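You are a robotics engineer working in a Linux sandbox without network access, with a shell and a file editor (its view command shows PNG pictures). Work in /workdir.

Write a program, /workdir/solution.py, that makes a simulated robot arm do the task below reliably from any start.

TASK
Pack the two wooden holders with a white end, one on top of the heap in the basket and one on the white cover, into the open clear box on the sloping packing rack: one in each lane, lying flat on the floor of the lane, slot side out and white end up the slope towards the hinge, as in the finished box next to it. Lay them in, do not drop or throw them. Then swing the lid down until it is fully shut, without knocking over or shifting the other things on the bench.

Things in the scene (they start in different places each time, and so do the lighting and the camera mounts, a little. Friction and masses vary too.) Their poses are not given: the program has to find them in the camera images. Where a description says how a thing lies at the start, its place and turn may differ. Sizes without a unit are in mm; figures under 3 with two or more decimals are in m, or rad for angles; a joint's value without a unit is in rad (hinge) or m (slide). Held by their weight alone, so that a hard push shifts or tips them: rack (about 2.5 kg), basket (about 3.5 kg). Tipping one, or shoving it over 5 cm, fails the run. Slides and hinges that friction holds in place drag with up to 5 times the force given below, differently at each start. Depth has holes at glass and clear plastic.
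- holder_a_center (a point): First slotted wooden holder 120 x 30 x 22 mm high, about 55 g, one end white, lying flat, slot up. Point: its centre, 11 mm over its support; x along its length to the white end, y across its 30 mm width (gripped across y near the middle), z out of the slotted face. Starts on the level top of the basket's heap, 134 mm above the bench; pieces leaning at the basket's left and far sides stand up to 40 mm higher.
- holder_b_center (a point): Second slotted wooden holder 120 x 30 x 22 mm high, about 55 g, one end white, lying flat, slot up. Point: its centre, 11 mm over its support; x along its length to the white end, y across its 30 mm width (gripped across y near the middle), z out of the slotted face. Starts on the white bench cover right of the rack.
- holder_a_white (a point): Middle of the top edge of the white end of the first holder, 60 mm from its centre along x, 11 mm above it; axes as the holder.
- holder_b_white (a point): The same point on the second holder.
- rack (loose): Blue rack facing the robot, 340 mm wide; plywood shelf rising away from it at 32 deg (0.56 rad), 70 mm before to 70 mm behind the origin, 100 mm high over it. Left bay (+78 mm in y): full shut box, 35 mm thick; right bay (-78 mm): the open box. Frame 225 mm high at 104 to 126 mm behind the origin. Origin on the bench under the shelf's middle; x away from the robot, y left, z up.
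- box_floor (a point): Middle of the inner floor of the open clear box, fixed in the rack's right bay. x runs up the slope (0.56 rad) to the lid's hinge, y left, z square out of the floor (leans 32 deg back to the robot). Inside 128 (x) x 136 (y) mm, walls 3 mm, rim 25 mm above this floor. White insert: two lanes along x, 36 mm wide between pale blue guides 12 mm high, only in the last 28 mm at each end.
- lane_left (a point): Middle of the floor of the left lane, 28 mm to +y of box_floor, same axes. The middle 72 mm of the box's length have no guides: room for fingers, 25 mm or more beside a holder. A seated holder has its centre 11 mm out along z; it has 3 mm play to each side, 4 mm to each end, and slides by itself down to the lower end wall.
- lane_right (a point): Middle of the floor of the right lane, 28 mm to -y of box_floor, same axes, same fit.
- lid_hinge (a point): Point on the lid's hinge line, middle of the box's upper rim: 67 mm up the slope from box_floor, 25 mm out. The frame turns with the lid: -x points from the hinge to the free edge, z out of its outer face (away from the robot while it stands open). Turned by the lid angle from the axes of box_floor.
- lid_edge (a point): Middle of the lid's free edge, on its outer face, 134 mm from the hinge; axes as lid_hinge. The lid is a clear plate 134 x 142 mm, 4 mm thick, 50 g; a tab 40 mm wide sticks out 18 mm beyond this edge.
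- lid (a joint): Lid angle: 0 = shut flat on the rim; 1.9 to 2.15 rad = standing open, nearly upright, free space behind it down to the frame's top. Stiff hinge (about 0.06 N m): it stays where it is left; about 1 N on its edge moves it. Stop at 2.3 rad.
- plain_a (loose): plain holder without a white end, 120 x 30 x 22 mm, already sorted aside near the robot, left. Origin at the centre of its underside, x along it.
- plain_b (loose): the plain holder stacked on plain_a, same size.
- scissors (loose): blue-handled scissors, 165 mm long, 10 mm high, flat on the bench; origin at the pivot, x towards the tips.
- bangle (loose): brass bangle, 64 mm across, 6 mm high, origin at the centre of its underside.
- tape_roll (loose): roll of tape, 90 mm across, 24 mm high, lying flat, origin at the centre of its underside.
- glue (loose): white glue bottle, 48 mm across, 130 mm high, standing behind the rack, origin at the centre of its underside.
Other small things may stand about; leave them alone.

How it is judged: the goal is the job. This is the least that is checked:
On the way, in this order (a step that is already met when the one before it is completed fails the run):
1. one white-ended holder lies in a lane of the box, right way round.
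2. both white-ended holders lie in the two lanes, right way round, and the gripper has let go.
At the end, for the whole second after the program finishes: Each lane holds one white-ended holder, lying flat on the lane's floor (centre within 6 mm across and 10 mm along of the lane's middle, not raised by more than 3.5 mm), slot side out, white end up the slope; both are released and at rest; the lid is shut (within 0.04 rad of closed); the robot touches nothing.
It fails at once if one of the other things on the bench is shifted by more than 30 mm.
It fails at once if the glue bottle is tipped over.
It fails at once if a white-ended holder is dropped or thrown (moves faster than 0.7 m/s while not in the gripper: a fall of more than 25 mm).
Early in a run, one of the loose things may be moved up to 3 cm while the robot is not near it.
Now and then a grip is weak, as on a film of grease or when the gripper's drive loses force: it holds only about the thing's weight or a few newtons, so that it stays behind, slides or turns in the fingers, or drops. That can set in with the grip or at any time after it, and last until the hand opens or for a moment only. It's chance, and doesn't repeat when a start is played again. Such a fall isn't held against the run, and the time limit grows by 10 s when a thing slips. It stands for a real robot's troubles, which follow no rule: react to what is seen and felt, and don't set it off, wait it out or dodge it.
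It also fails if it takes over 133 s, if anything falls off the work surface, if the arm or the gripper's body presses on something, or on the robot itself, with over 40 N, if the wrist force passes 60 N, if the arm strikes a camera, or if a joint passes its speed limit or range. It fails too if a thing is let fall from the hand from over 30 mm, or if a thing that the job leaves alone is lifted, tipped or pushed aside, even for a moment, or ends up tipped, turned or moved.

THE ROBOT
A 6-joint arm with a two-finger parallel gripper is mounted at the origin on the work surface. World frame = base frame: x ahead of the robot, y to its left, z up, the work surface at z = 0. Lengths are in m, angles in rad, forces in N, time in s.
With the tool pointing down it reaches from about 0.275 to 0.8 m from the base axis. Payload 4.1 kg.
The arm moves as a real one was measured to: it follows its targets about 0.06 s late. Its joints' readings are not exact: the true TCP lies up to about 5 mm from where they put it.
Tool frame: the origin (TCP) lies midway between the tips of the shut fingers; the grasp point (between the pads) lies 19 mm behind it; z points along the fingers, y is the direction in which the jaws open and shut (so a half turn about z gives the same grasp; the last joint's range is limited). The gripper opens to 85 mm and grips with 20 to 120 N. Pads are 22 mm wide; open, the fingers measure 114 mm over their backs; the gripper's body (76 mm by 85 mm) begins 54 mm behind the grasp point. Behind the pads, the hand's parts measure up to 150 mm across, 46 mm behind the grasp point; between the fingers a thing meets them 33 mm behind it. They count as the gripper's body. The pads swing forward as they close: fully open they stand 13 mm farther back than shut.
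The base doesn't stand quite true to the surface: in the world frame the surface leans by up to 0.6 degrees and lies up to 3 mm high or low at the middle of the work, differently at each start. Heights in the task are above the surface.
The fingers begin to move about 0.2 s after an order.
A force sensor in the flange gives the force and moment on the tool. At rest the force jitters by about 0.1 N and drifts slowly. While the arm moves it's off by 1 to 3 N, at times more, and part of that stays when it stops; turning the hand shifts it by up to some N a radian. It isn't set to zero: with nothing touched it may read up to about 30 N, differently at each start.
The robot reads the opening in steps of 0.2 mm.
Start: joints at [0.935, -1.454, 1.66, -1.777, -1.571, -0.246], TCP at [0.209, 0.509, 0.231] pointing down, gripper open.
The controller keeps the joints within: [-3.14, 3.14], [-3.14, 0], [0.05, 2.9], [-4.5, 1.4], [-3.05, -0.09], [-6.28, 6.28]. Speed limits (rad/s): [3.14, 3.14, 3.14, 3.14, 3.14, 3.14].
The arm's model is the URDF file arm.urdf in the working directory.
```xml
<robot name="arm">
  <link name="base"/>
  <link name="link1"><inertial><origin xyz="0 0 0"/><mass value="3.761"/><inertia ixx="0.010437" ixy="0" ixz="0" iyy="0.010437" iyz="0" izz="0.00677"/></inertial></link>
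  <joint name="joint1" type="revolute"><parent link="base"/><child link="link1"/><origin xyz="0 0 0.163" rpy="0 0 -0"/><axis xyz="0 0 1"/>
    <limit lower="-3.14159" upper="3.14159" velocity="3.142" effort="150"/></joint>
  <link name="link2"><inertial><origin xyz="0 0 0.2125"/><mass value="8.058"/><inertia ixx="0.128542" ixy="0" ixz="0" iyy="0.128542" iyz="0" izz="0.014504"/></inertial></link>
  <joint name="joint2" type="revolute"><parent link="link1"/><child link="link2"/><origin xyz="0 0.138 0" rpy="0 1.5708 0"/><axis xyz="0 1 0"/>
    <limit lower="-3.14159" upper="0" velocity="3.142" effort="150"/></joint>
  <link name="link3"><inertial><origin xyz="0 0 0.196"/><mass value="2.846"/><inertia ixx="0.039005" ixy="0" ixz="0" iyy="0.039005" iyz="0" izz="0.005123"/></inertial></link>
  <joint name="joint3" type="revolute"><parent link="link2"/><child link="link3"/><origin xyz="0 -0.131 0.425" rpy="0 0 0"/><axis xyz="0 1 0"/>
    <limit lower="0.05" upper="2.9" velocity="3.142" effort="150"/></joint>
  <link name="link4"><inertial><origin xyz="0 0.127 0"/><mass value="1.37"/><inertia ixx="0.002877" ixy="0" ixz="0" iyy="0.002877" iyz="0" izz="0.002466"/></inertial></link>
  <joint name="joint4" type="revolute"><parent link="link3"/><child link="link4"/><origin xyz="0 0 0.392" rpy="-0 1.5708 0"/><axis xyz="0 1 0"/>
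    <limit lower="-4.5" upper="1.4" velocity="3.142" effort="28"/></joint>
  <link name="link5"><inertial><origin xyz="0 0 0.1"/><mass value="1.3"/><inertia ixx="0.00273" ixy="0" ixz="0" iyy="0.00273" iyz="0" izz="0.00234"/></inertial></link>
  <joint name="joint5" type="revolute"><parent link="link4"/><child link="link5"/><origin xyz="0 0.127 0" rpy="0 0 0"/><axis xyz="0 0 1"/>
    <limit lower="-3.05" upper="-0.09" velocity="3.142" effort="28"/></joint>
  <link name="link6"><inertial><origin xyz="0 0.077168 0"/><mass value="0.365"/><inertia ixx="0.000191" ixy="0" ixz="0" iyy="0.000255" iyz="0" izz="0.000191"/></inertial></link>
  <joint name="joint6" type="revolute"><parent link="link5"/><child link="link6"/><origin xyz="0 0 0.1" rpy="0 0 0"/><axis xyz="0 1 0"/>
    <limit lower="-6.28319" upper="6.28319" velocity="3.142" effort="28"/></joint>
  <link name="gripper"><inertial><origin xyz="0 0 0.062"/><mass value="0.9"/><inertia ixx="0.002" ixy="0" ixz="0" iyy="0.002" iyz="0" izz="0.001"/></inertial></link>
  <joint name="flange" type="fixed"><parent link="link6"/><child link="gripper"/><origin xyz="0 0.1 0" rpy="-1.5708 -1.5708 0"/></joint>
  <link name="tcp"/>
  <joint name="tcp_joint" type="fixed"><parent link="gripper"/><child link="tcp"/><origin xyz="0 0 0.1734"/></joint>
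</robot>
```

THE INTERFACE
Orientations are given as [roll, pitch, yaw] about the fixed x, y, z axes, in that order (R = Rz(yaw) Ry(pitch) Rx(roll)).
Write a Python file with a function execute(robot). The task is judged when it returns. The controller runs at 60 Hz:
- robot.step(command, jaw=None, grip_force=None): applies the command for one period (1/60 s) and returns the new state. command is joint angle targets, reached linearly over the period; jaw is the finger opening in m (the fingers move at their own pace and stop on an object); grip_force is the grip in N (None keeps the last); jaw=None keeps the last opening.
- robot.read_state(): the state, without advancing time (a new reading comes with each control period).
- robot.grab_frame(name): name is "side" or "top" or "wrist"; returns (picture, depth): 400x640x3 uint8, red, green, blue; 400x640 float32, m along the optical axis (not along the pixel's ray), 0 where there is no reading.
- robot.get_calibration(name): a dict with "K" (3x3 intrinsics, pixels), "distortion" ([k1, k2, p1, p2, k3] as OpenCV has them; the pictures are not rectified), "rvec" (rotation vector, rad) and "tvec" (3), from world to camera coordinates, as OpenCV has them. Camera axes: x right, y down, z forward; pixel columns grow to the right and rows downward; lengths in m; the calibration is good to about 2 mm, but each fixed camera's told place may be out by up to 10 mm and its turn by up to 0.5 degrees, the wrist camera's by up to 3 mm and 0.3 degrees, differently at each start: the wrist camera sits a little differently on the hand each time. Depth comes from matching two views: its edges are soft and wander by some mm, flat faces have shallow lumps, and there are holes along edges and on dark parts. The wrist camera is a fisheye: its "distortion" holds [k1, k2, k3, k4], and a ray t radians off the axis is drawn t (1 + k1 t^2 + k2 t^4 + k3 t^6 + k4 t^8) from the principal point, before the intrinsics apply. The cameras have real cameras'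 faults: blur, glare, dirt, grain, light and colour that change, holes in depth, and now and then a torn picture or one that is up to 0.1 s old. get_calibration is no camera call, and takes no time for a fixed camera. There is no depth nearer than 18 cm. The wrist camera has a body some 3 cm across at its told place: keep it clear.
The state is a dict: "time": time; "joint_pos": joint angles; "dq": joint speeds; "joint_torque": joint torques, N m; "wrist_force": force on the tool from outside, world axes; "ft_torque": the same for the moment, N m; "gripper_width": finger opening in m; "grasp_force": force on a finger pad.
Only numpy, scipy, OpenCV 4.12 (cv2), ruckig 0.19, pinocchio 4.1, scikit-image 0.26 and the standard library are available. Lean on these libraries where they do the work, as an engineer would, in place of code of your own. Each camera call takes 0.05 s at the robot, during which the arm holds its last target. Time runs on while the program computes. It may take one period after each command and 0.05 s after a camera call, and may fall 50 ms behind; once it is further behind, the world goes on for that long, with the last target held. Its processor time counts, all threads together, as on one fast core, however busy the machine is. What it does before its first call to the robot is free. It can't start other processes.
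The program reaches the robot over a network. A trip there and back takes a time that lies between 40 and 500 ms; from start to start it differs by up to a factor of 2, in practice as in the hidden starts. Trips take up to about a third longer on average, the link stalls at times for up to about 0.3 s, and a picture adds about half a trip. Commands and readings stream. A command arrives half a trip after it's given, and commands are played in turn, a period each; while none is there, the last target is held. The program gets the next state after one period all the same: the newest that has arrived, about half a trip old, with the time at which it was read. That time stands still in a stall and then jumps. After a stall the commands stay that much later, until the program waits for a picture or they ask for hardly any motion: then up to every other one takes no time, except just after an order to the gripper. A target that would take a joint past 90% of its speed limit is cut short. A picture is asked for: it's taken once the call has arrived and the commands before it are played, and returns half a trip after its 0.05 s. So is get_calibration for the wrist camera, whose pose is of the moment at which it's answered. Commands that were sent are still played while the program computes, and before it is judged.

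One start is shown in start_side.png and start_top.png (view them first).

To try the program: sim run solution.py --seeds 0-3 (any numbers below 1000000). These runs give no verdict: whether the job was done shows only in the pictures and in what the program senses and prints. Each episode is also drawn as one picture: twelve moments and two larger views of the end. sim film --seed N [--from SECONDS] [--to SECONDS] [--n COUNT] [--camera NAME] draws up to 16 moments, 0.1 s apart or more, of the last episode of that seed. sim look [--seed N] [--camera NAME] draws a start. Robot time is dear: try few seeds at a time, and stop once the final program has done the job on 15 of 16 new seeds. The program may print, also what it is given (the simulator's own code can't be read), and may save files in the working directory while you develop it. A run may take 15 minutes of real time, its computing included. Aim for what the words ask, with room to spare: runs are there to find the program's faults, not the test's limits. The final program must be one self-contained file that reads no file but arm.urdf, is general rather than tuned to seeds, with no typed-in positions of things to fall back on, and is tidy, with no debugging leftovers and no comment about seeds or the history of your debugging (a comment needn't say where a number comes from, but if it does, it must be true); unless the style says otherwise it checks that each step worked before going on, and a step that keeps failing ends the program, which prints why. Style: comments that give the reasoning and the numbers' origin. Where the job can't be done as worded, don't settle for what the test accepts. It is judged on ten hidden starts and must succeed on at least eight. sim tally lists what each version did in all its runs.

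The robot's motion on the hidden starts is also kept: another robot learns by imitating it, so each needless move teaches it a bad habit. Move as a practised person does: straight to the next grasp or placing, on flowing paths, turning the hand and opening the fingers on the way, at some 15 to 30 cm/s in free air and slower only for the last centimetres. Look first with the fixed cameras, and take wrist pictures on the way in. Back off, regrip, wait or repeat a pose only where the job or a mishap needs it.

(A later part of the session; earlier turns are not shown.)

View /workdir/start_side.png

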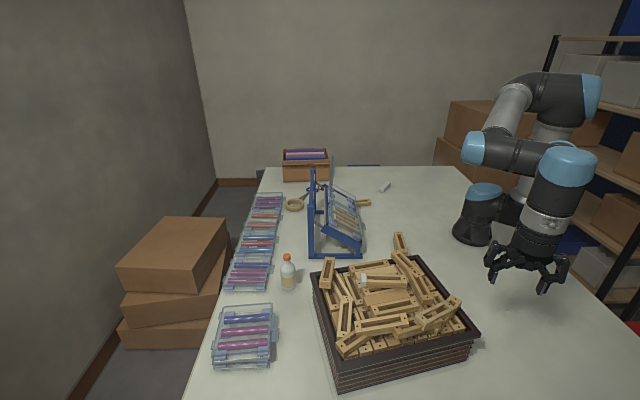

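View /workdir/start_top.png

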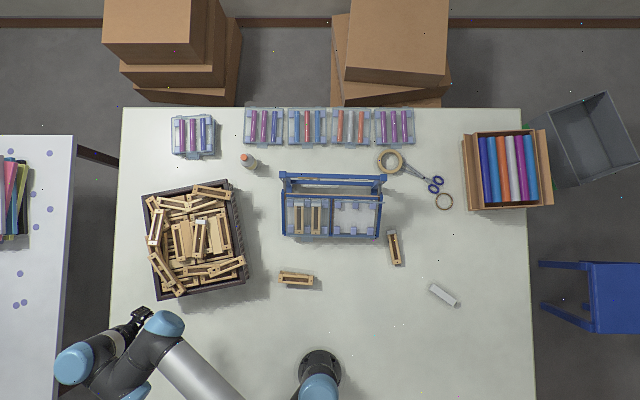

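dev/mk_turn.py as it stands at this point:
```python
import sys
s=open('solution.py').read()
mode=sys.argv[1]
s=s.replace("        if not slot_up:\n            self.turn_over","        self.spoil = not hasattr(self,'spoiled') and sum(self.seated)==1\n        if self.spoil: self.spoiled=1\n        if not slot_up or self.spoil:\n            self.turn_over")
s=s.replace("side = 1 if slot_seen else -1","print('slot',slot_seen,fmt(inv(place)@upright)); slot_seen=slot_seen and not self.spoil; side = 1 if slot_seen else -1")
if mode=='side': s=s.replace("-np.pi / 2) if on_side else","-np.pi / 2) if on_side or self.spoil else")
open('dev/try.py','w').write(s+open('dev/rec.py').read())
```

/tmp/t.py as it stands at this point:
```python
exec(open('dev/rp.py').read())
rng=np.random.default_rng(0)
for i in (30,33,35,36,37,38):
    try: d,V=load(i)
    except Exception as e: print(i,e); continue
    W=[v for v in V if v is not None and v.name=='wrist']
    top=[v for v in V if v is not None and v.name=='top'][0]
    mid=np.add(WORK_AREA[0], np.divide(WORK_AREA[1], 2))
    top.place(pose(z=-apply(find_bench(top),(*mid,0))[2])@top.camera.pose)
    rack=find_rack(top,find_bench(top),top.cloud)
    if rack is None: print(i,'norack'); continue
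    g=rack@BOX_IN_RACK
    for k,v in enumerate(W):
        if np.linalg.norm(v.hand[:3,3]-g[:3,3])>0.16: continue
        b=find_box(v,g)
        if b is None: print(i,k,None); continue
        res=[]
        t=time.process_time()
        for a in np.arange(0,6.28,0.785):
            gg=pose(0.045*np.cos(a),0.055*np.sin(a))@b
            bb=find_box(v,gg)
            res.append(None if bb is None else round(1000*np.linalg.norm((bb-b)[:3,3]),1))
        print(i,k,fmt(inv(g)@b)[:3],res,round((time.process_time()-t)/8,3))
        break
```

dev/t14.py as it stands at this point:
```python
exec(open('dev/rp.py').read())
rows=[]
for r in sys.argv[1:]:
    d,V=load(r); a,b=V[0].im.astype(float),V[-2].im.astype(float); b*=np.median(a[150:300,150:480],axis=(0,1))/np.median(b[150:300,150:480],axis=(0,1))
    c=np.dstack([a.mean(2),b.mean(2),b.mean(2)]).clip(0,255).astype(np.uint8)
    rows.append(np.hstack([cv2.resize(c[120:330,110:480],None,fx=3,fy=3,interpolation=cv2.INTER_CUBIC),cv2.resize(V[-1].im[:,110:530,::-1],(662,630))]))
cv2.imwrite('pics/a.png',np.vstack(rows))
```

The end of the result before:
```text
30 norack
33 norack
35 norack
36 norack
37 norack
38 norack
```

```bash
cd /workdir && python3 - <<'E'
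s=open('/tmp/t.py').read()
s=s.replace("rack=find_rack(top,find_bench(top),top.cloud)","""A=Arm.__new__(Arm); A.model=pin.buildModelFromUrdf('arm.urdf'); A.data,A.tcp=A.model.createData(),A.model.getFrameId('tcp'); A.q=np.array(d['q0'])
    rack=find_rack(top,find_bench(top),A.cloud_without_arm(top))""")
open('/tmp/t.py','w').write(s)
E
python3 /tmp/t.py
```

```text
30 1 [9.5, -12.9, -1.2] [np.float64(0.0), np.float64(0.2), np.float64(0.0), np.float64(0.0), np.float64(0.0), np.float64(0.0), np.float64(0.0), np.float64(0.0)] 0.064
33 1 [2.0, 3.6, 7.3] [np.float64(0.0), np.float64(0.0), np.float64(0.1), np.float64(0.0), np.float64(0.1), np.float64(0.0), np.float64(0.0), np.float64(0.1)] 0.066
35 1 [26.1, -0.7, -9.7] [np.float64(0.0), np.float64(0.0), np.float64(0.0), np.float64(0.0), np.float64(0.0), np.float64(0.0), np.float64(0.0), np.float64(0.0)] 0.07
36 1 [-8.6, -7.6, 8.5] [np.float64(0.0), np.float64(0.1), np.float64(0.1), np.float64(0.0), np.float64(0.0), np.float64(0.0), np.float64(0.0), np.float64(0.0)] 0.069
37 1 [1.1, -49.7, 6.4] [np.float64(0.0), np.float64(0.1), np.float64(0.1), np.float64(0.0), np.float64(0.1), np.float64(0.1), np.float64(0.1), np.float64(0.0)] 0.067
38 1 [5.8, 1.7, -3.5] [np.float64(0.0), np.float64(0.1), np.float64(0.1), np.float64(0.1), np.float64(0.1), np.float64(0.1), np.float64(0.1), np.float64(0.1)] 0.067
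```

```bash
cd /workdir && python3 dev/mk_turn.py side && sim run dev/try.py --seeds 33 2>&1 | tail -50
```

```text
seed 33: ran (104.71 s, 0.87 s of it while the program computed)
  peaks (forces smoothed over 0.04 s; joint_speed as a share of its limit): {'wrist_N': 31.57, 'joint_speed': 0.45}
  printed:
     11.5 s  laid a holder in the left lane
     16.3 s  turning over a holder that lies on its back
    slot False [7.6, 0.9, 0.0, 0.0, 0.0, 0.0]
     57.1 s  turning over a holder that lies on its side
    slot True [3.0, -2.4, 0.0, 0.0, 0.0, 0.0]
     95.1 s  laid a holder in the right lane
    103.0 s  lid shut: felt the rim +0.7 mm from where it was seen
    saved r39
seed 33 drawn, picture: /workdir/pics/film_57_33.png
1 run
```

View /workdir/pics/film_57_33.png

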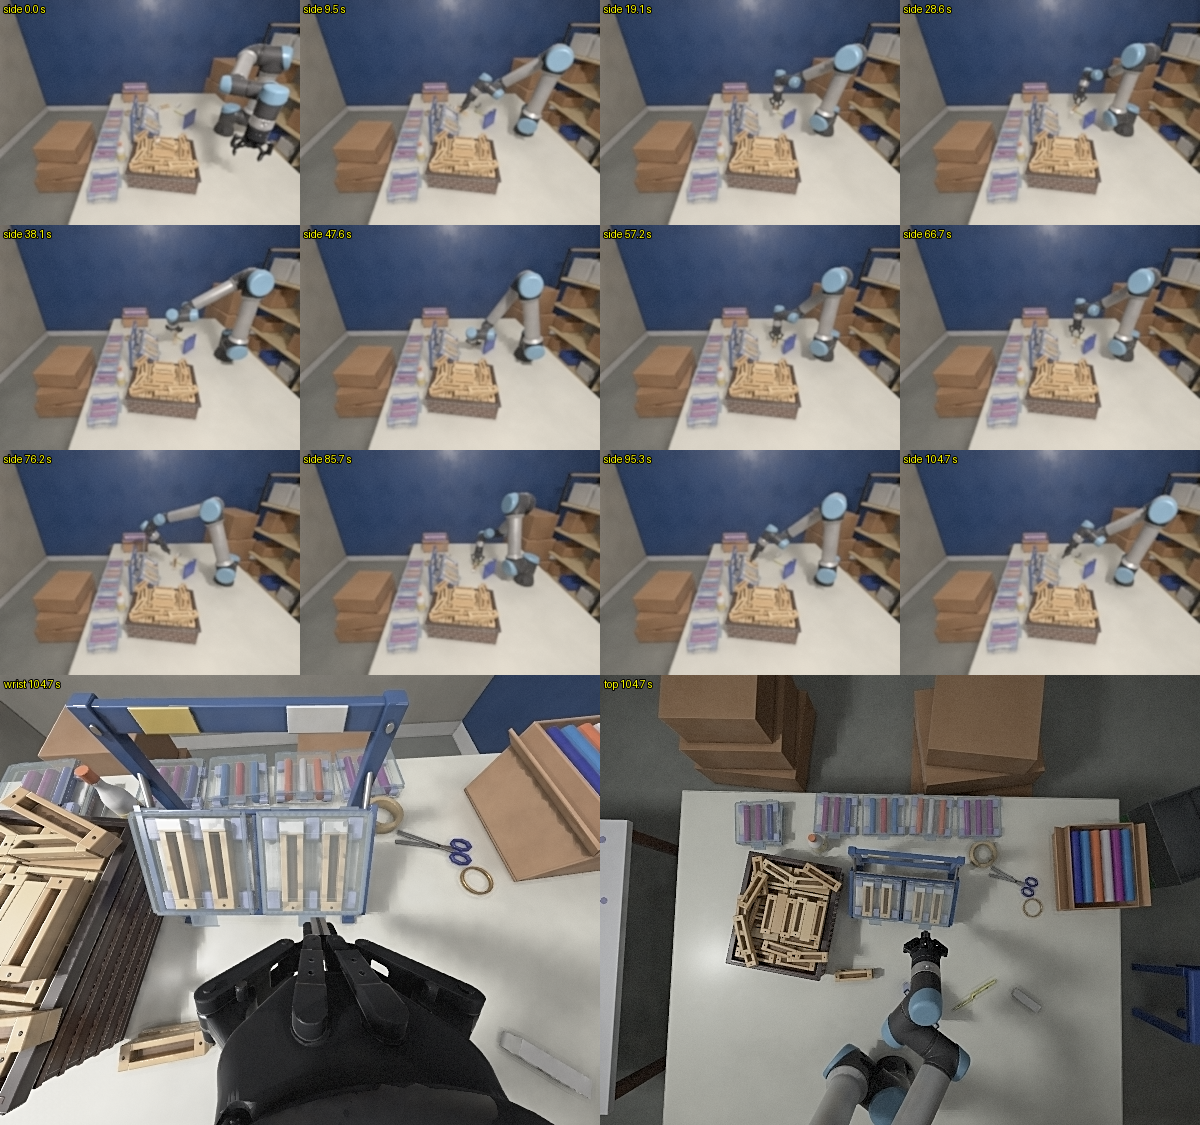

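```bash
cd /workdir && md5sum solution.py && sim run solution.py --seeds 100-103 2>&1 | tail -50
```

```text
00f744eaa553c3155f1354e1cf292227  solution.py
seed 100: ran (31.95 s, 0.46 s of it while the program computed)
  peaks (forces smoothed over 0.04 s; joint_speed as a share of its limit): {'wrist_N': 23.49, 'joint_speed': 0.46}
  printed:
     11.9 s  laid a holder in the left lane
     21.8 s  laid a holder in the right lane
     30.1 s  lid shut: felt the rim +0.4 mm from where it was seen
seed 101: ran (30.31 s, 0.47 s of it while the program computed)
  peaks (forces smoothed over 0.04 s; joint_speed as a share of its limit): {'wrist_N': 22.71, 'joint_speed': 0.4}
  printed:
     11.0 s  laid a holder in the left lane
     20.2 s  laid a holder in the right lane
     28.6 s  lid shut: felt the rim -0.9 mm from where it was seen
seed 102: ran (31.51 s, 0.48 s of it while the program computed)
  peaks (forces smoothed over 0.04 s; joint_speed as a share of its limit): {'wrist_N': 9.87, 'joint_speed': 0.45}
  printed:
     11.7 s  laid a holder in the left lane
     22.6 s  laid a holder in the right lane
     29.7 s  lid shut: felt the rim +2.3 mm from where it was seen
seed 103: ran (28.77 s, 0.49 s of it while the program computed)
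  peaks (forces smoothed over 0.04 s; joint_speed as a share of its limit): {'wrist_N': 19.98, 'joint_speed': 0.45}
  printed:
     10.0 s  laid a holder in the left lane
     19.5 s  laid a holder in the right lane
     27.2 s  lid shut: felt the rim +0.3 mm from where it was seen
seed 100 drawn, picture: /workdir/pics/film_61_100.png
seed 101 drawn, picture: /workdir/pics/film_61_101.png
seed 102 drawn, picture: /workdir/pics/film_61_102.png
seed 103 drawn, picture: /workdir/pics/film_61_103.png
4 run
```

```bash
cd /workdir && cat > dev/ends.py <<'E'
import cv2,sys,glob,numpy as np
ims=[]
for s in sys.argv[1:]:
    f=sorted(glob.glob(f'pics/film_*_{s}.png'))[-1]
    im=cv2.imread(f)[675:]
    cv2.putText(im,s,(500,40),0,1.2,(0,0,255),3); ims.append(im)
cv2.imwrite('pics/a.png',np.vstack(ims))
E
python3 dev/ends.py 100 101 102 103
```

View /workdir/pics/a.png

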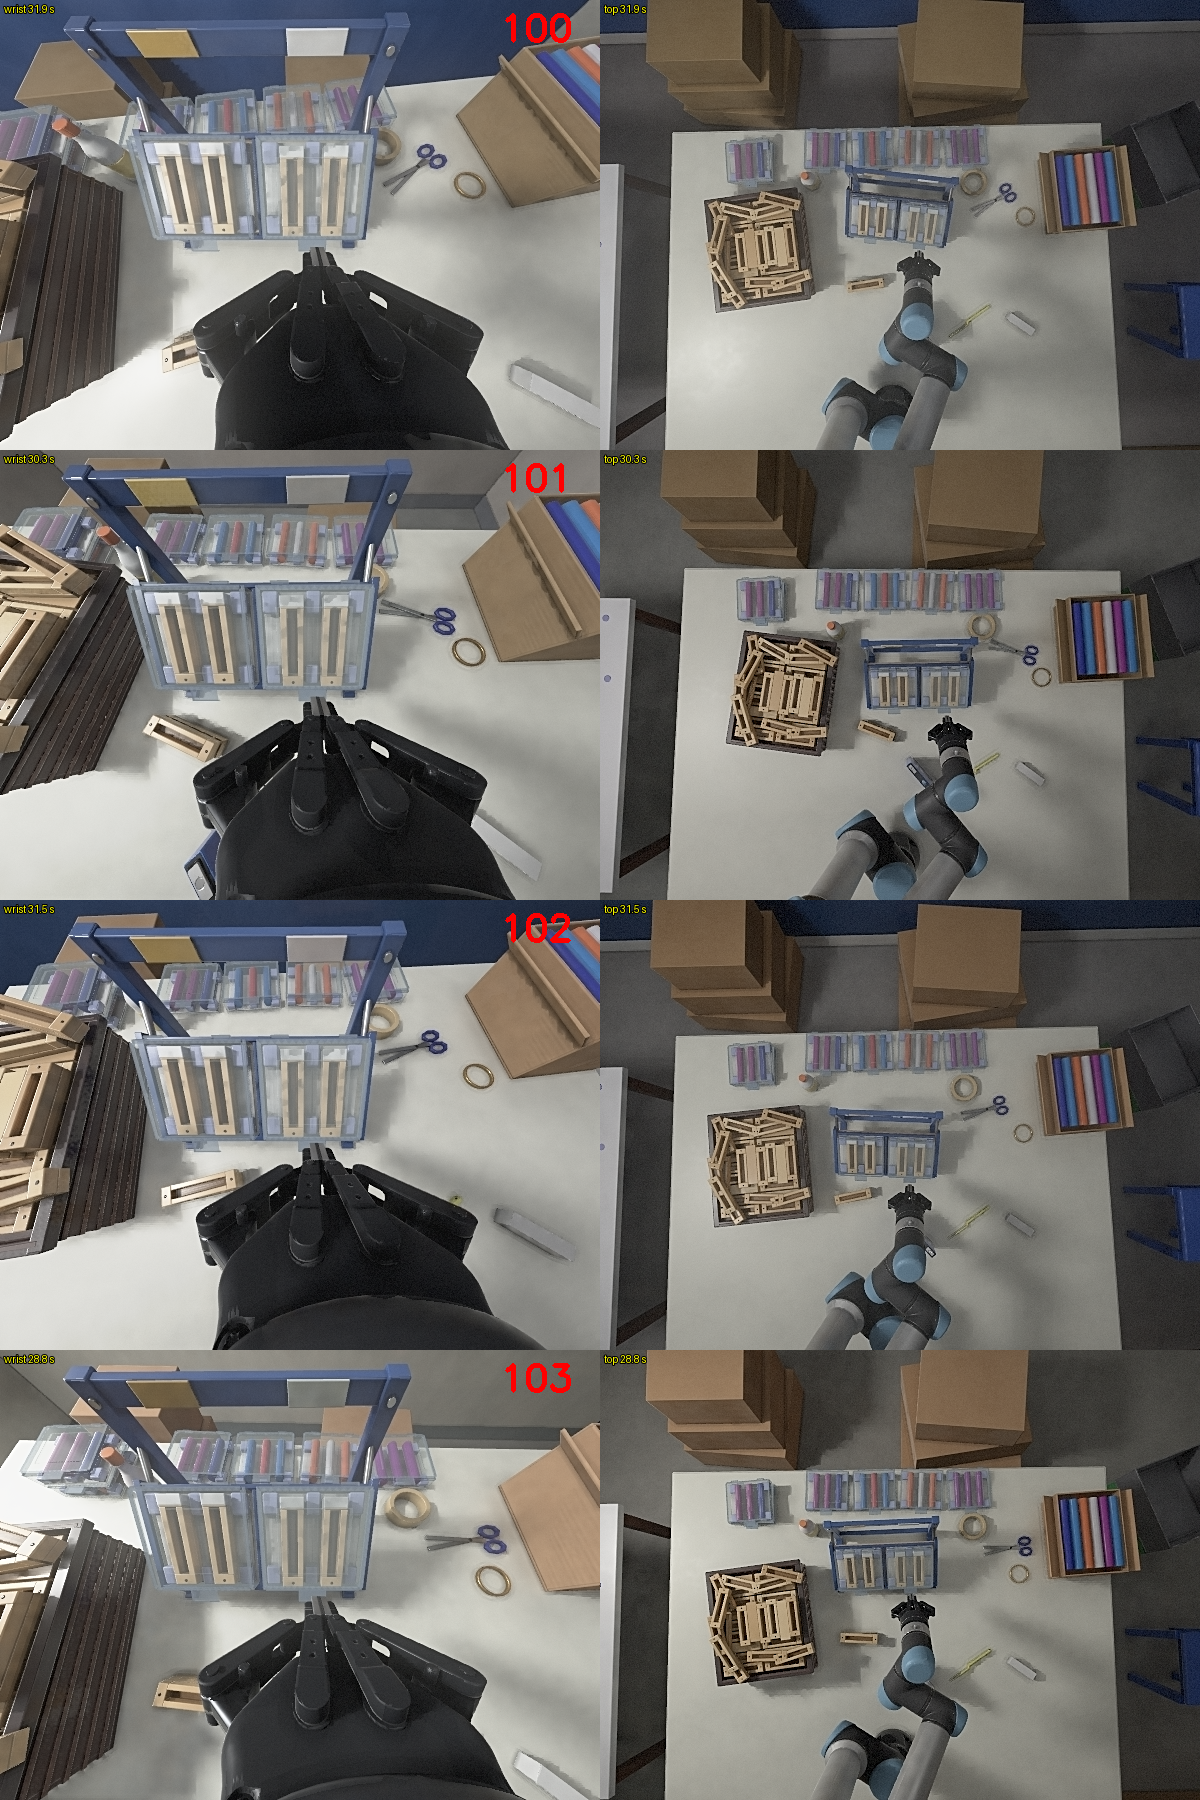

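```bash
cd /workdir && sim run solution.py --seeds 104-107 2>&1 | tail -50; python3 dev/ends.py 104 105 106 107
```

View /workdir/pics/a.png

```text
seed 104: ran (28.99 s, 0.53 s of it while the program computed)
  peaks (forces smoothed over 0.04 s; joint_speed as a share of its limit): {'wrist_N': 21.09, 'joint_speed': 0.47}
  printed:
     10.3 s  laid a holder in the left lane
     19.4 s  laid a holder in the right lane
     27.4 s  lid shut: felt the rim -0.2 mm from where it was seen
seed 105: ran (32.56 s, 0.47 s of it while the program computed)
  peaks (forces smoothed over 0.04 s; joint_speed as a share of its limit): {'wrist_N': 26.62, 'joint_speed': 0.45}
  printed:
     11.4 s  laid a holder in the left lane
     22.2 s  laid a holder in the right lane
     30.8 s  lid shut: felt the rim -0.1 mm from where it was seen
seed 106: ran (34.43 s, 0.6 s of it while the program computed)
  peaks (forces smoothed over 0.04 s; joint_speed as a share of its limit): {'wrist_N': 48.11, 'joint_speed': 0.42}
  printed:
     11.2 s  laid a holder in the left lane
     20.6 s  the holder caught on its way in
     24.7 s  laid a holder in the right lane
     32.7 s  lid shut: felt the rim +1.0 mm from where it was seen
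seed 107: ran (37.2 s, 0.51 s of it while the program computed)
  peaks (forces smoothed over 0.04 s; joint_speed as a share of its limit): {'wrist_N': 24.68, 'joint_speed': 0.48}
  printed:
      7.4 s  the grip was too weak to lift the holder
     16.9 s  laid a holder in the left lane
     27.3 s  laid a holder in the right lane
     35.4 s  lid shut: felt the rim +0.8 mm from where it was seen
seed 104 drawn, picture: /workdir/pics/film_65_104.png
seed 105 drawn, picture: /workdir/pics/film_65_105.png
seed 106 drawn, picture: /workdir/pics/film_65_106.png
seed 107 drawn, picture: /workdir/pics/film_65_107.png
4 run
```

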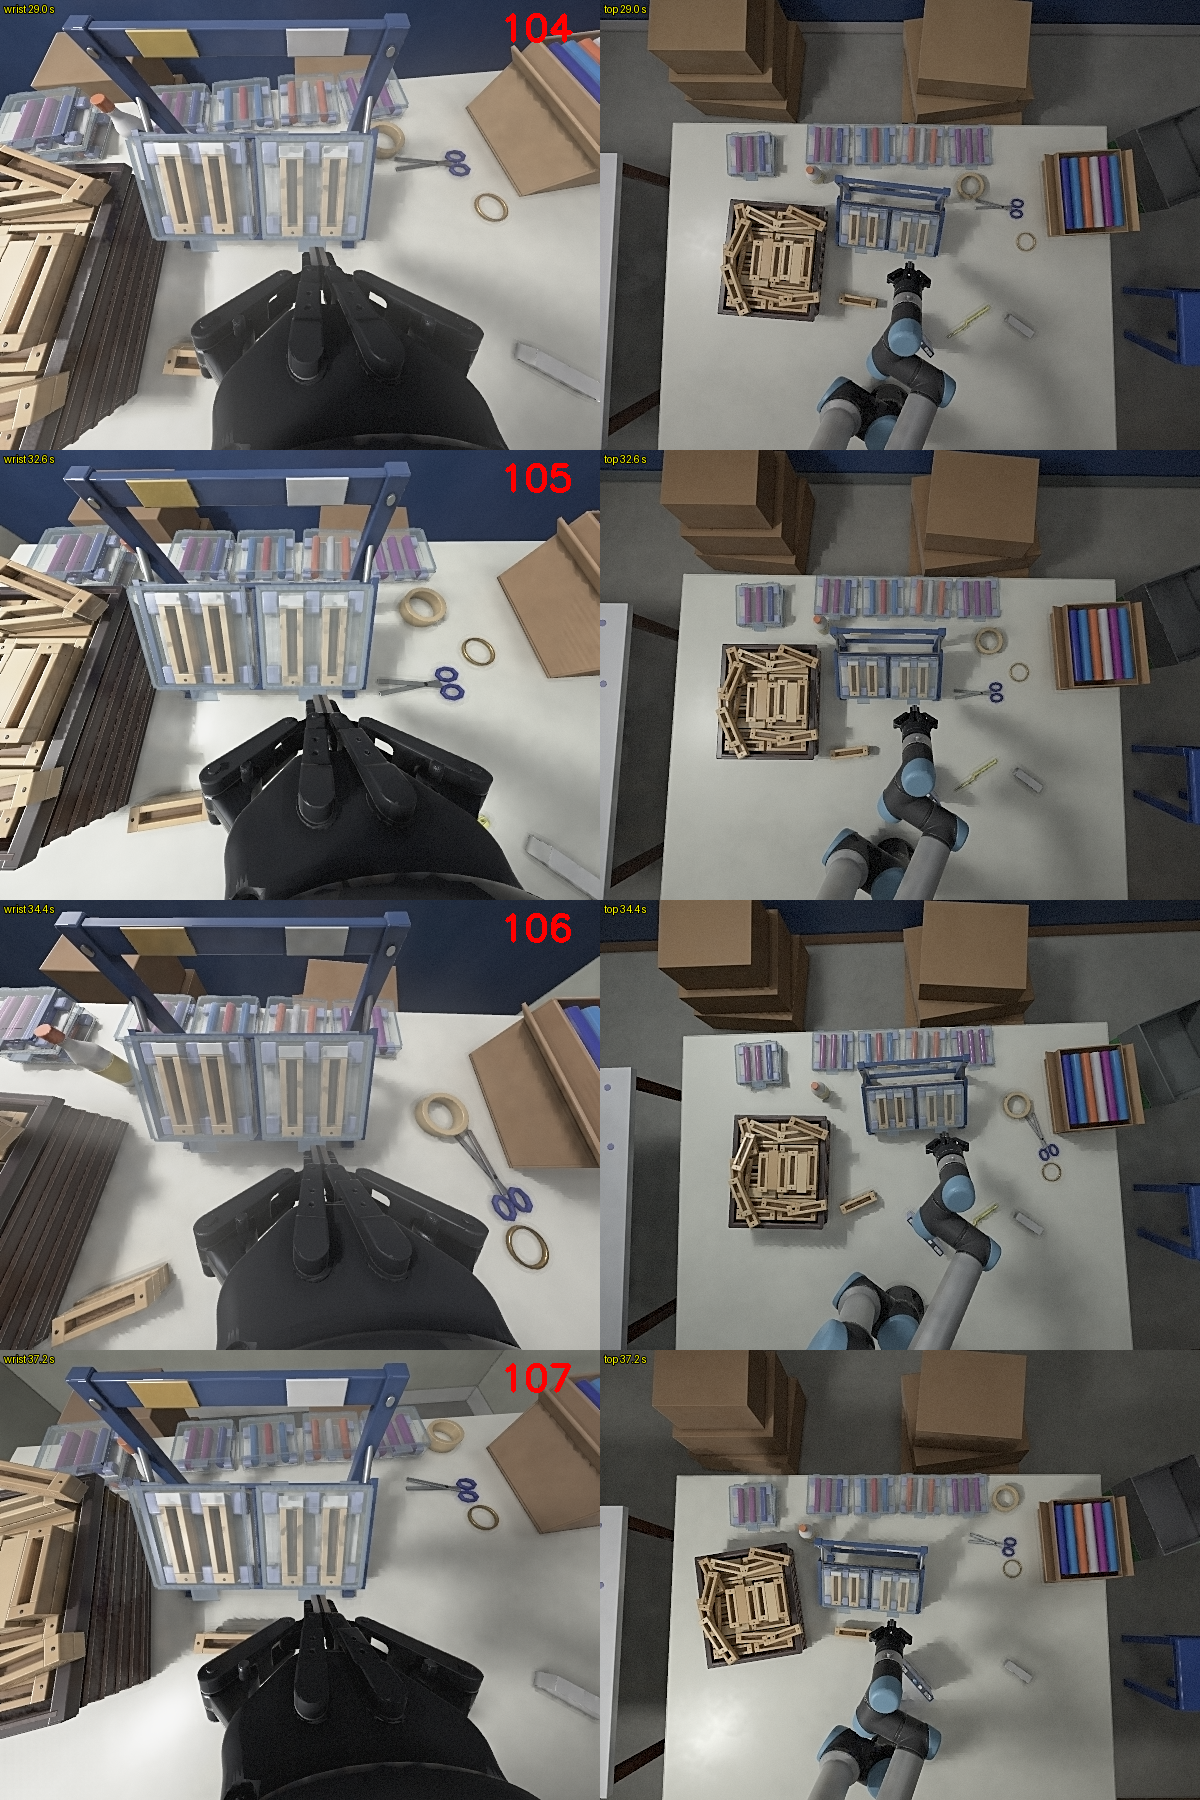

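```bash
cd /workdir && sim film --seed 106 --from 17.6 --to 24.4 --n 16 --camera wrist; sim tally | tail -3; cat dev/rec.py; cat dev/db.py
```

```text
picture: /workdir/pics/part_3_106.png
version 18, dev/try.py: 3 runs, on seeds 30-32; peak wrist force 25 N, highest fall 0 mm, largest shift of a thing to be left alone 0 mm
version 19, dev/try.py: 1 runs, on seeds 33; peak wrist force 32 N, highest fall 0 mm, largest shift of a thing to be left alone 0 mm
version 20, solution.py as it stands: 8 runs, on seeds 100-107; peak wrist force 48 N, highest fall 0 mm, largest shift of a thing to be left alone 0 mm

import pickle as _pk
DBG=[]
def fmt(h):
    return None if h is None else np.r_[h[:3,3]*1000,np.degrees(pin.rpy.matrixToRpy(h[:3,:3].copy()))].round(1).tolist()
def _wrap(name,show):
    f=globals()[name]
    def g(*a,**k):
        r=f(*a,**k); DBG.append((_R.st['time'],name,show(r,*a))); return r
    globals()[name]=g
_wrap('measure_holder',lambda r,*a:(fmt(r[0]),round(r[1],2)))
_wrap('find_box',lambda r,*a:(fmt(r),fmt(a[1])))
_wrap('fit_edges',lambda r,*a:(len(a[2]),round(float(r[1]),2)))
_wrap('held_pose',lambda r,*a:(fmt(r),fmt(a[2])))
_wrap('choose_grasp',lambda r,*a:(fmt(inv(a[0])@r[0]),r[1],int(collisions(r[0],r[1],a[1][~within(apply(inv(a[0]),a[1]),.067,.022,.02)]))))
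_wrap('is_seated',lambda r,v,b,l:(l,r,fmt(inv(b@seat(l))@np.array(_last[0]))))
_wrap('is_clear',lambda r,v,b,l:(l,bool(r)))
_wrap('plan_route',lambda r,*a:[fmt(T)[:3] for T in r])
_mh=measure_holder; _last=[None]
def measure_holder(*a):
    r=_mh(*a); _last[0]=r[0]; return r
class _Rec:
    def __init__(s,r): s.r=r; s.log=[]; s.frames=[]; s.cal={}; s.q=None; s.st=None
    def step(s,q,jaw=None,grip_force=None):
        q,jaw,grip_force=FAULT(s,q,jaw,grip_force)
        s.st=s.r.step(q,jaw,grip_force); s.q=np.array(q); s.log.append((s.q,jaw,s.st)); return s.st
    def read_state(s):
        s.st=s.r.read_state()
        if s.q is None: s.q=np.array(s.st['joint_pos']); s.q0=s.q
        return s.st
    def get_calibration(s,n): s.cal[n]=s.r.get_calibration(n); return s.cal[n]
    def grab_frame(s,n):
        f=s.r.grab_frame(n); s.frames.append((n,f[0],f[1],s.q,s.st['time'])); return f
def FAULT(s,q,jaw,f): return q,jaw,f
_execute=execute
def execute(robot):
    global _R
    _R=r=_Rec(robot)
    try: _execute(r)
    finally:
        i=0
        while True:
            try: f=open(f'/workdir/data/r{i}.pkl','xb'); break
            except FileExistsError: i+=1
        _pk.dump(dict(log=r.log,frames=[(n,cv2.imencode('.png',a)[1].ravel(),cv2.imencode('.png',np.clip(b*20000,0,65535).astype(np.uint16))[1].ravel(),q,t) for n,a,b,q,t in r.frames],cal=r.cal,q0=r.q0,dbg=DBG),f); print('saved r%d'%i)
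import pickle,sys
for d in pickle.load(open(f'data/r{sys.argv[1]}.pkl','rb'))['dbg']:
    if len(sys.argv)<3 or d[1] in sys.argv[2:]: print('%.1f'%d[0],*d[1:])
```

View /workdir/pics/part_3_106.png

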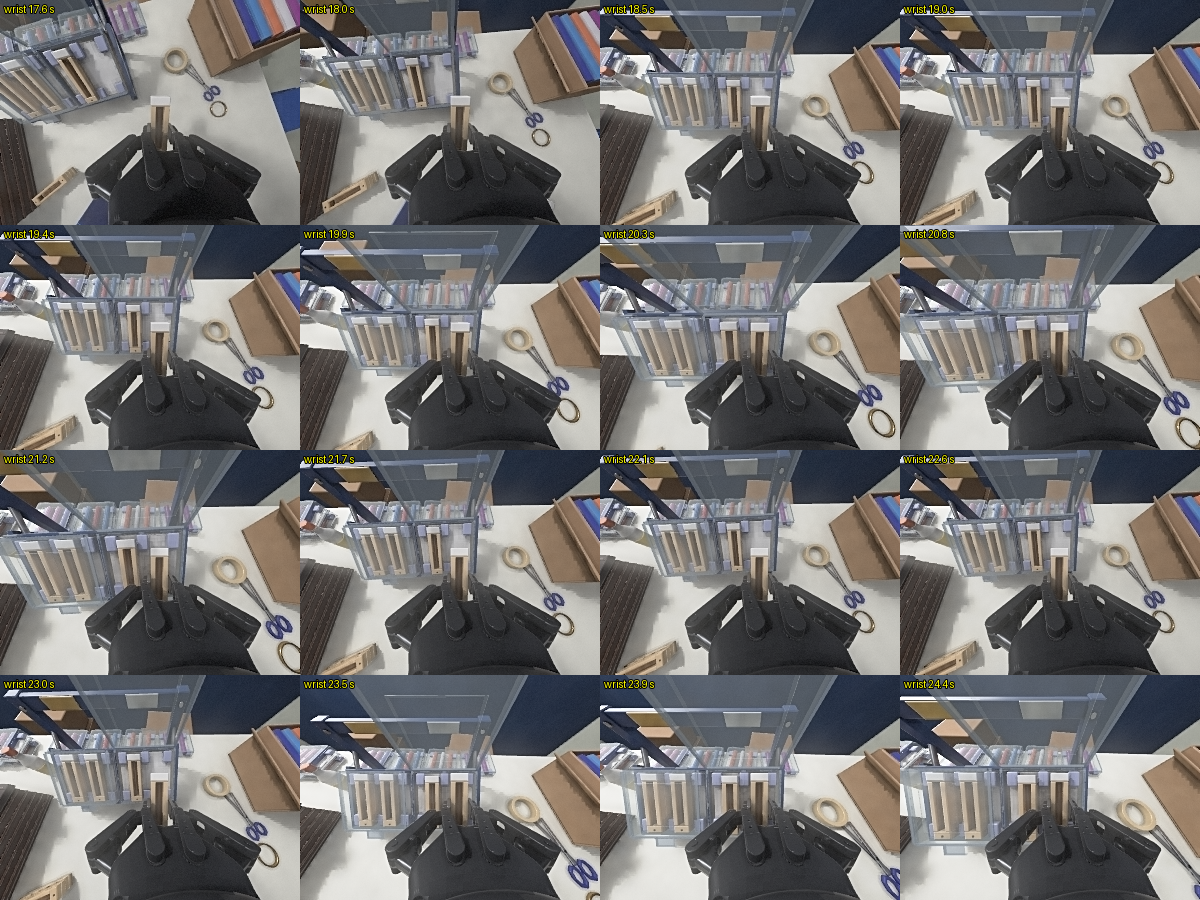

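```bash
cd /workdir && cat solution.py dev/rec.py > dev/try.py && sim run dev/try.py --seeds 106 2>&1 | tail -12; python3 dev/db.py 40 find_box held_pose fit_edges is_seated choose_grasp
```

```text
seed 106: ran (30.7 s, 0.53 s of it while the program computed)
  peaks (forces smoothed over 0.04 s; joint_speed as a share of its limit): {'wrist_N': 21.3, 'joint_speed': 0.43}
  printed:
     11.2 s  laid a holder in the left lane
     21.2 s  laid a holder in the right lane
     28.9 s  lid shut: felt the rim +1.0 mm from where it was seen
    saved r40
seed 106 drawn, picture: /workdir/pics/film_66_106.png
1 run
3.9 choose_grasp ([-0.0, -0.1, -7.0, -0.8, 0.0, 0.0], 0.05, 1)
8.9 fit_edges (72, 0.96)
8.9 find_box ([639.7, -146.6, 106.4, 0.1, -32.6, -0.6], [638.5, -150.7, 104.8, 0.5, -32.5, -1.5])
8.9 is_seated (0, False, [0.0, 0.0, 0.0, 0.0, 0.0, 0.0])
8.9 is_seated (1, False, [4.1, 20.0, -14.6, 24.4, 1.2, 1.0])
8.9 fit_edges (108, 0.97)
8.9 fit_edges (108, 0.97)
8.9 held_pose ([0.4, 0.8, 7.2, -0.0, -0.1, 0.2], [-0.0, 0.0, 7.0, 0.0, -0.0, 0.0])
13.9 choose_grasp ([0.0, -0.1, -7.0, -1.1, 0.0, 0.0], 0.05, 0)
18.8 fit_edges (45, 0.96)
18.8 find_box ([639.9, -147.0, 106.5, -0.1, -32.5, -0.1], [639.7, -146.6, 106.4, 0.1, -32.6, -0.6])
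18.8 is_seated (0, True, [-2.0, 1.0, -0.1, -0.1, -0.1, 0.0])
18.8 is_seated (1, False, [0.0, 0.0, -0.0, 0.0, 0.0, 0.0])
18.8 fit_edges (108, 0.94)
18.8 fit_edges (108, 0.94)
18.8 held_pose ([0.4, 0.8, 7.5, -0.0, -0.1, 0.1], [0.0, 0.0, 7.0, 0.0, -0.0, 0.0])
22.9 fit_edges (32, 0.88)
22.9 find_box ([640.4, -147.0, 106.0, 0.2, -32.9, -0.7], [639.9, -147.0, 106.5, -0.1, -32.5, -0.1])
22.9 is_seated (0, True, [-2.0, 1.2, 0.0, 0.9, 0.2, -0.0])
22.9 is_seated (1, True, [-2.1, 0.1, -0.1, 0.5, 0.4, 0.0])
```

```bash
cd /workdir && sim film --seed 106 --from 17.6 --to 24.4 --n 16 --camera wrist; ls -t pics/part_*106*; python3 - <<'E'
import cv2,numpy as np,glob,os
a=cv2.imread('pics/part_3_106.png'); f=sorted(glob.glob('pics/part_*_106.png'),key=os.path.getmtime)[-1]; b=cv2.imread(f)
def t(im,k): 
    r,c=divmod(k,4); return cv2.resize(im[r*225+40:r*225+160,c*300+100:c*300+200],None,fx=3.2,fy=3.2,interpolation=cv2.INTER_CUBIC)
ks=(2,3,4,5,6,7)
cv2.imwrite('pics/a.png',np.vstack([np.hstack([t(im,k) for k in ks]) for im in (a,b)]))
E
```

View /workdir/pics/a.png

```text
picture: /workdir/pics/part_4_106.png
pics/part_4_106.png
pics/part_3_106.png
```

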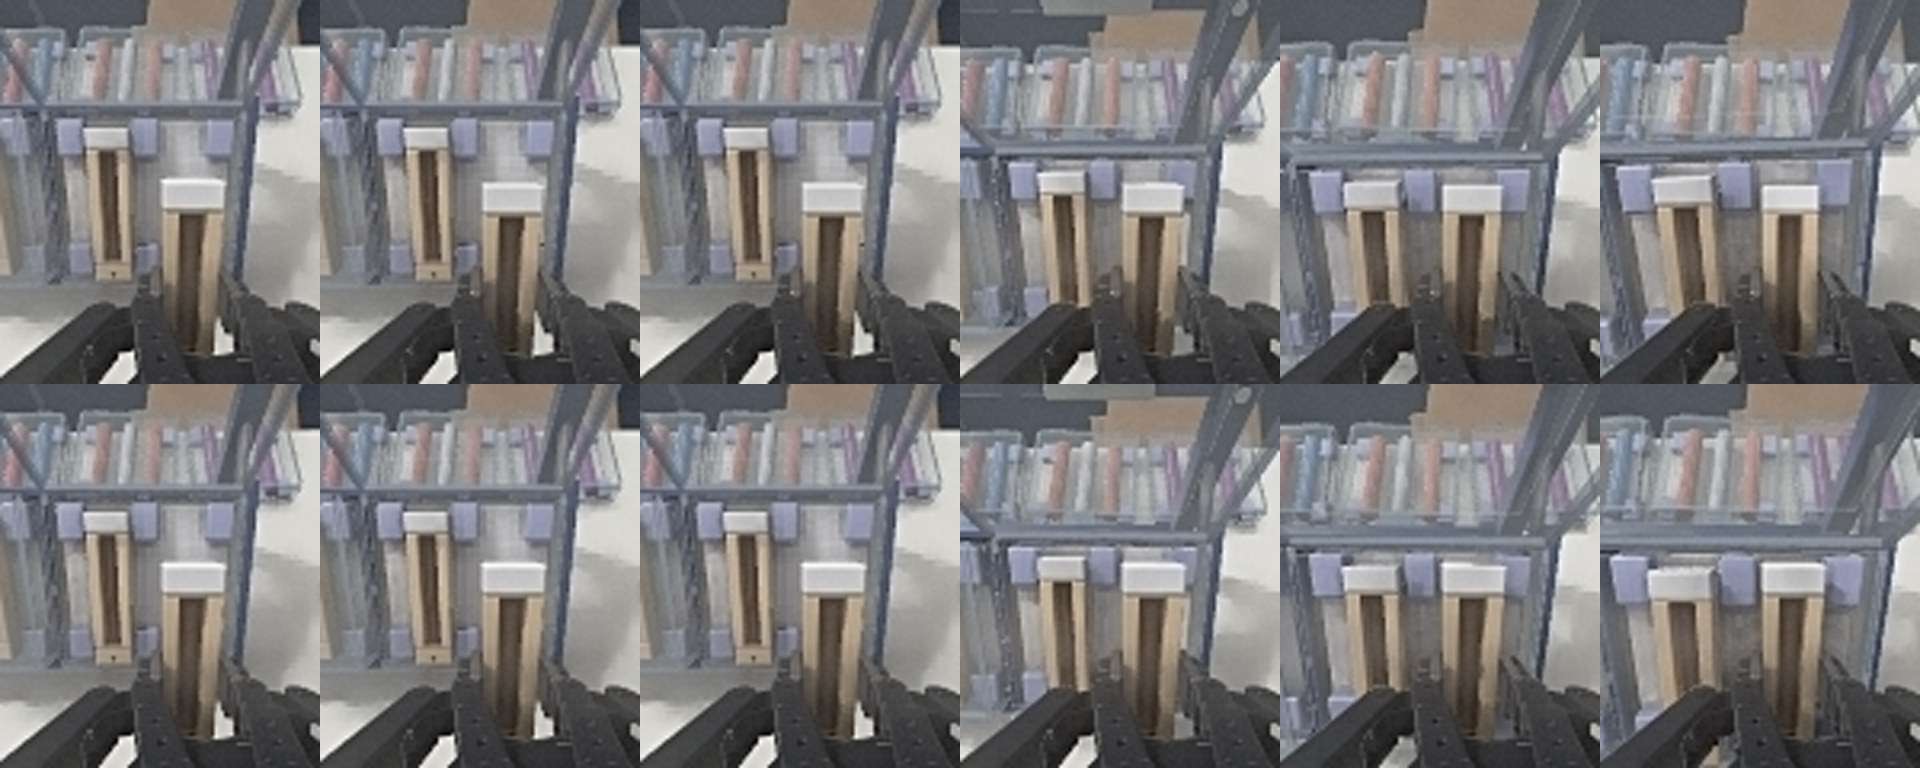

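```bash
cd /workdir && cat > /tmp/w.py <<'E'
import pickle,numpy as np
xs=[]
for i in range(41):
    try: d=pickle.load(open(f'data/r{i}.pkl','rb'))
    except Exception as e: continue
    if 'log' not in d: continue
    L=d['log']; 
    t=np.array([l[2]['time'] for l in L]); g=np.array([l[2]['grasp_force'] for l in L]); w=np.array([l[2]['gripper_width'] for l in L])
    jaw=[];j=0.085
    for l in L:
        if l[1] is not None: j=l[1]
        jaw.append(j)
    jaw=np.array(jaw)
    was=False;k=0
    while k<len(L):
        if jaw[k]>0: was=False
        elif g[k]>12 and w[k]>0.018: was=True
        elif was and g[k]<8:
            k0=k
            while k<len(L) and jaw[k]==0 and g[k]<8: k+=1
            k=min(k,len(L)-1)
            print(i,'t=%.2f dur %.2f'%(t[k0],t[k]-t[k0]),'back' if jaw[k]==0 and w[k]>0.018 else 'lost/open','gmin %.1f'%g[k0:k+1].min(),'w',(w[k0-5]*1000).round(1),(w[min(k+10,len(L)-1)]*1000).round(1),'g',g[k0-5].round(1),g[min(k+30,len(L)-1)].round(1))
            was=False
        k+=1
    for e in d.get('dbg',[]):
        if e[1]=='is_seated' and e[2][1] and len(e[2])>2: xs.append(e[2][2][:3])
    fr=[f[4] for f in d['frames'] if f[0]=='wrist']
    if i>=38:
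        print([round(float(t[np.searchsorted(t,x,'right'):][0]-x),2) for x in fr])
xs=np.array(xs);print(len(xs),np.percentile(xs,(0,10,50,90,100),axis=0))
E
python3 /tmp/w.py
```

```text
Traceback (most recent call last):
  File "/tmp/w.py", line 26, in <module>
    if e[1]=='is_seated' and e[2][1] and len(e[2])>2: xs.append(e[2][2][:3])
       ~^^^
TypeError: 'float' object is not subscriptable
```

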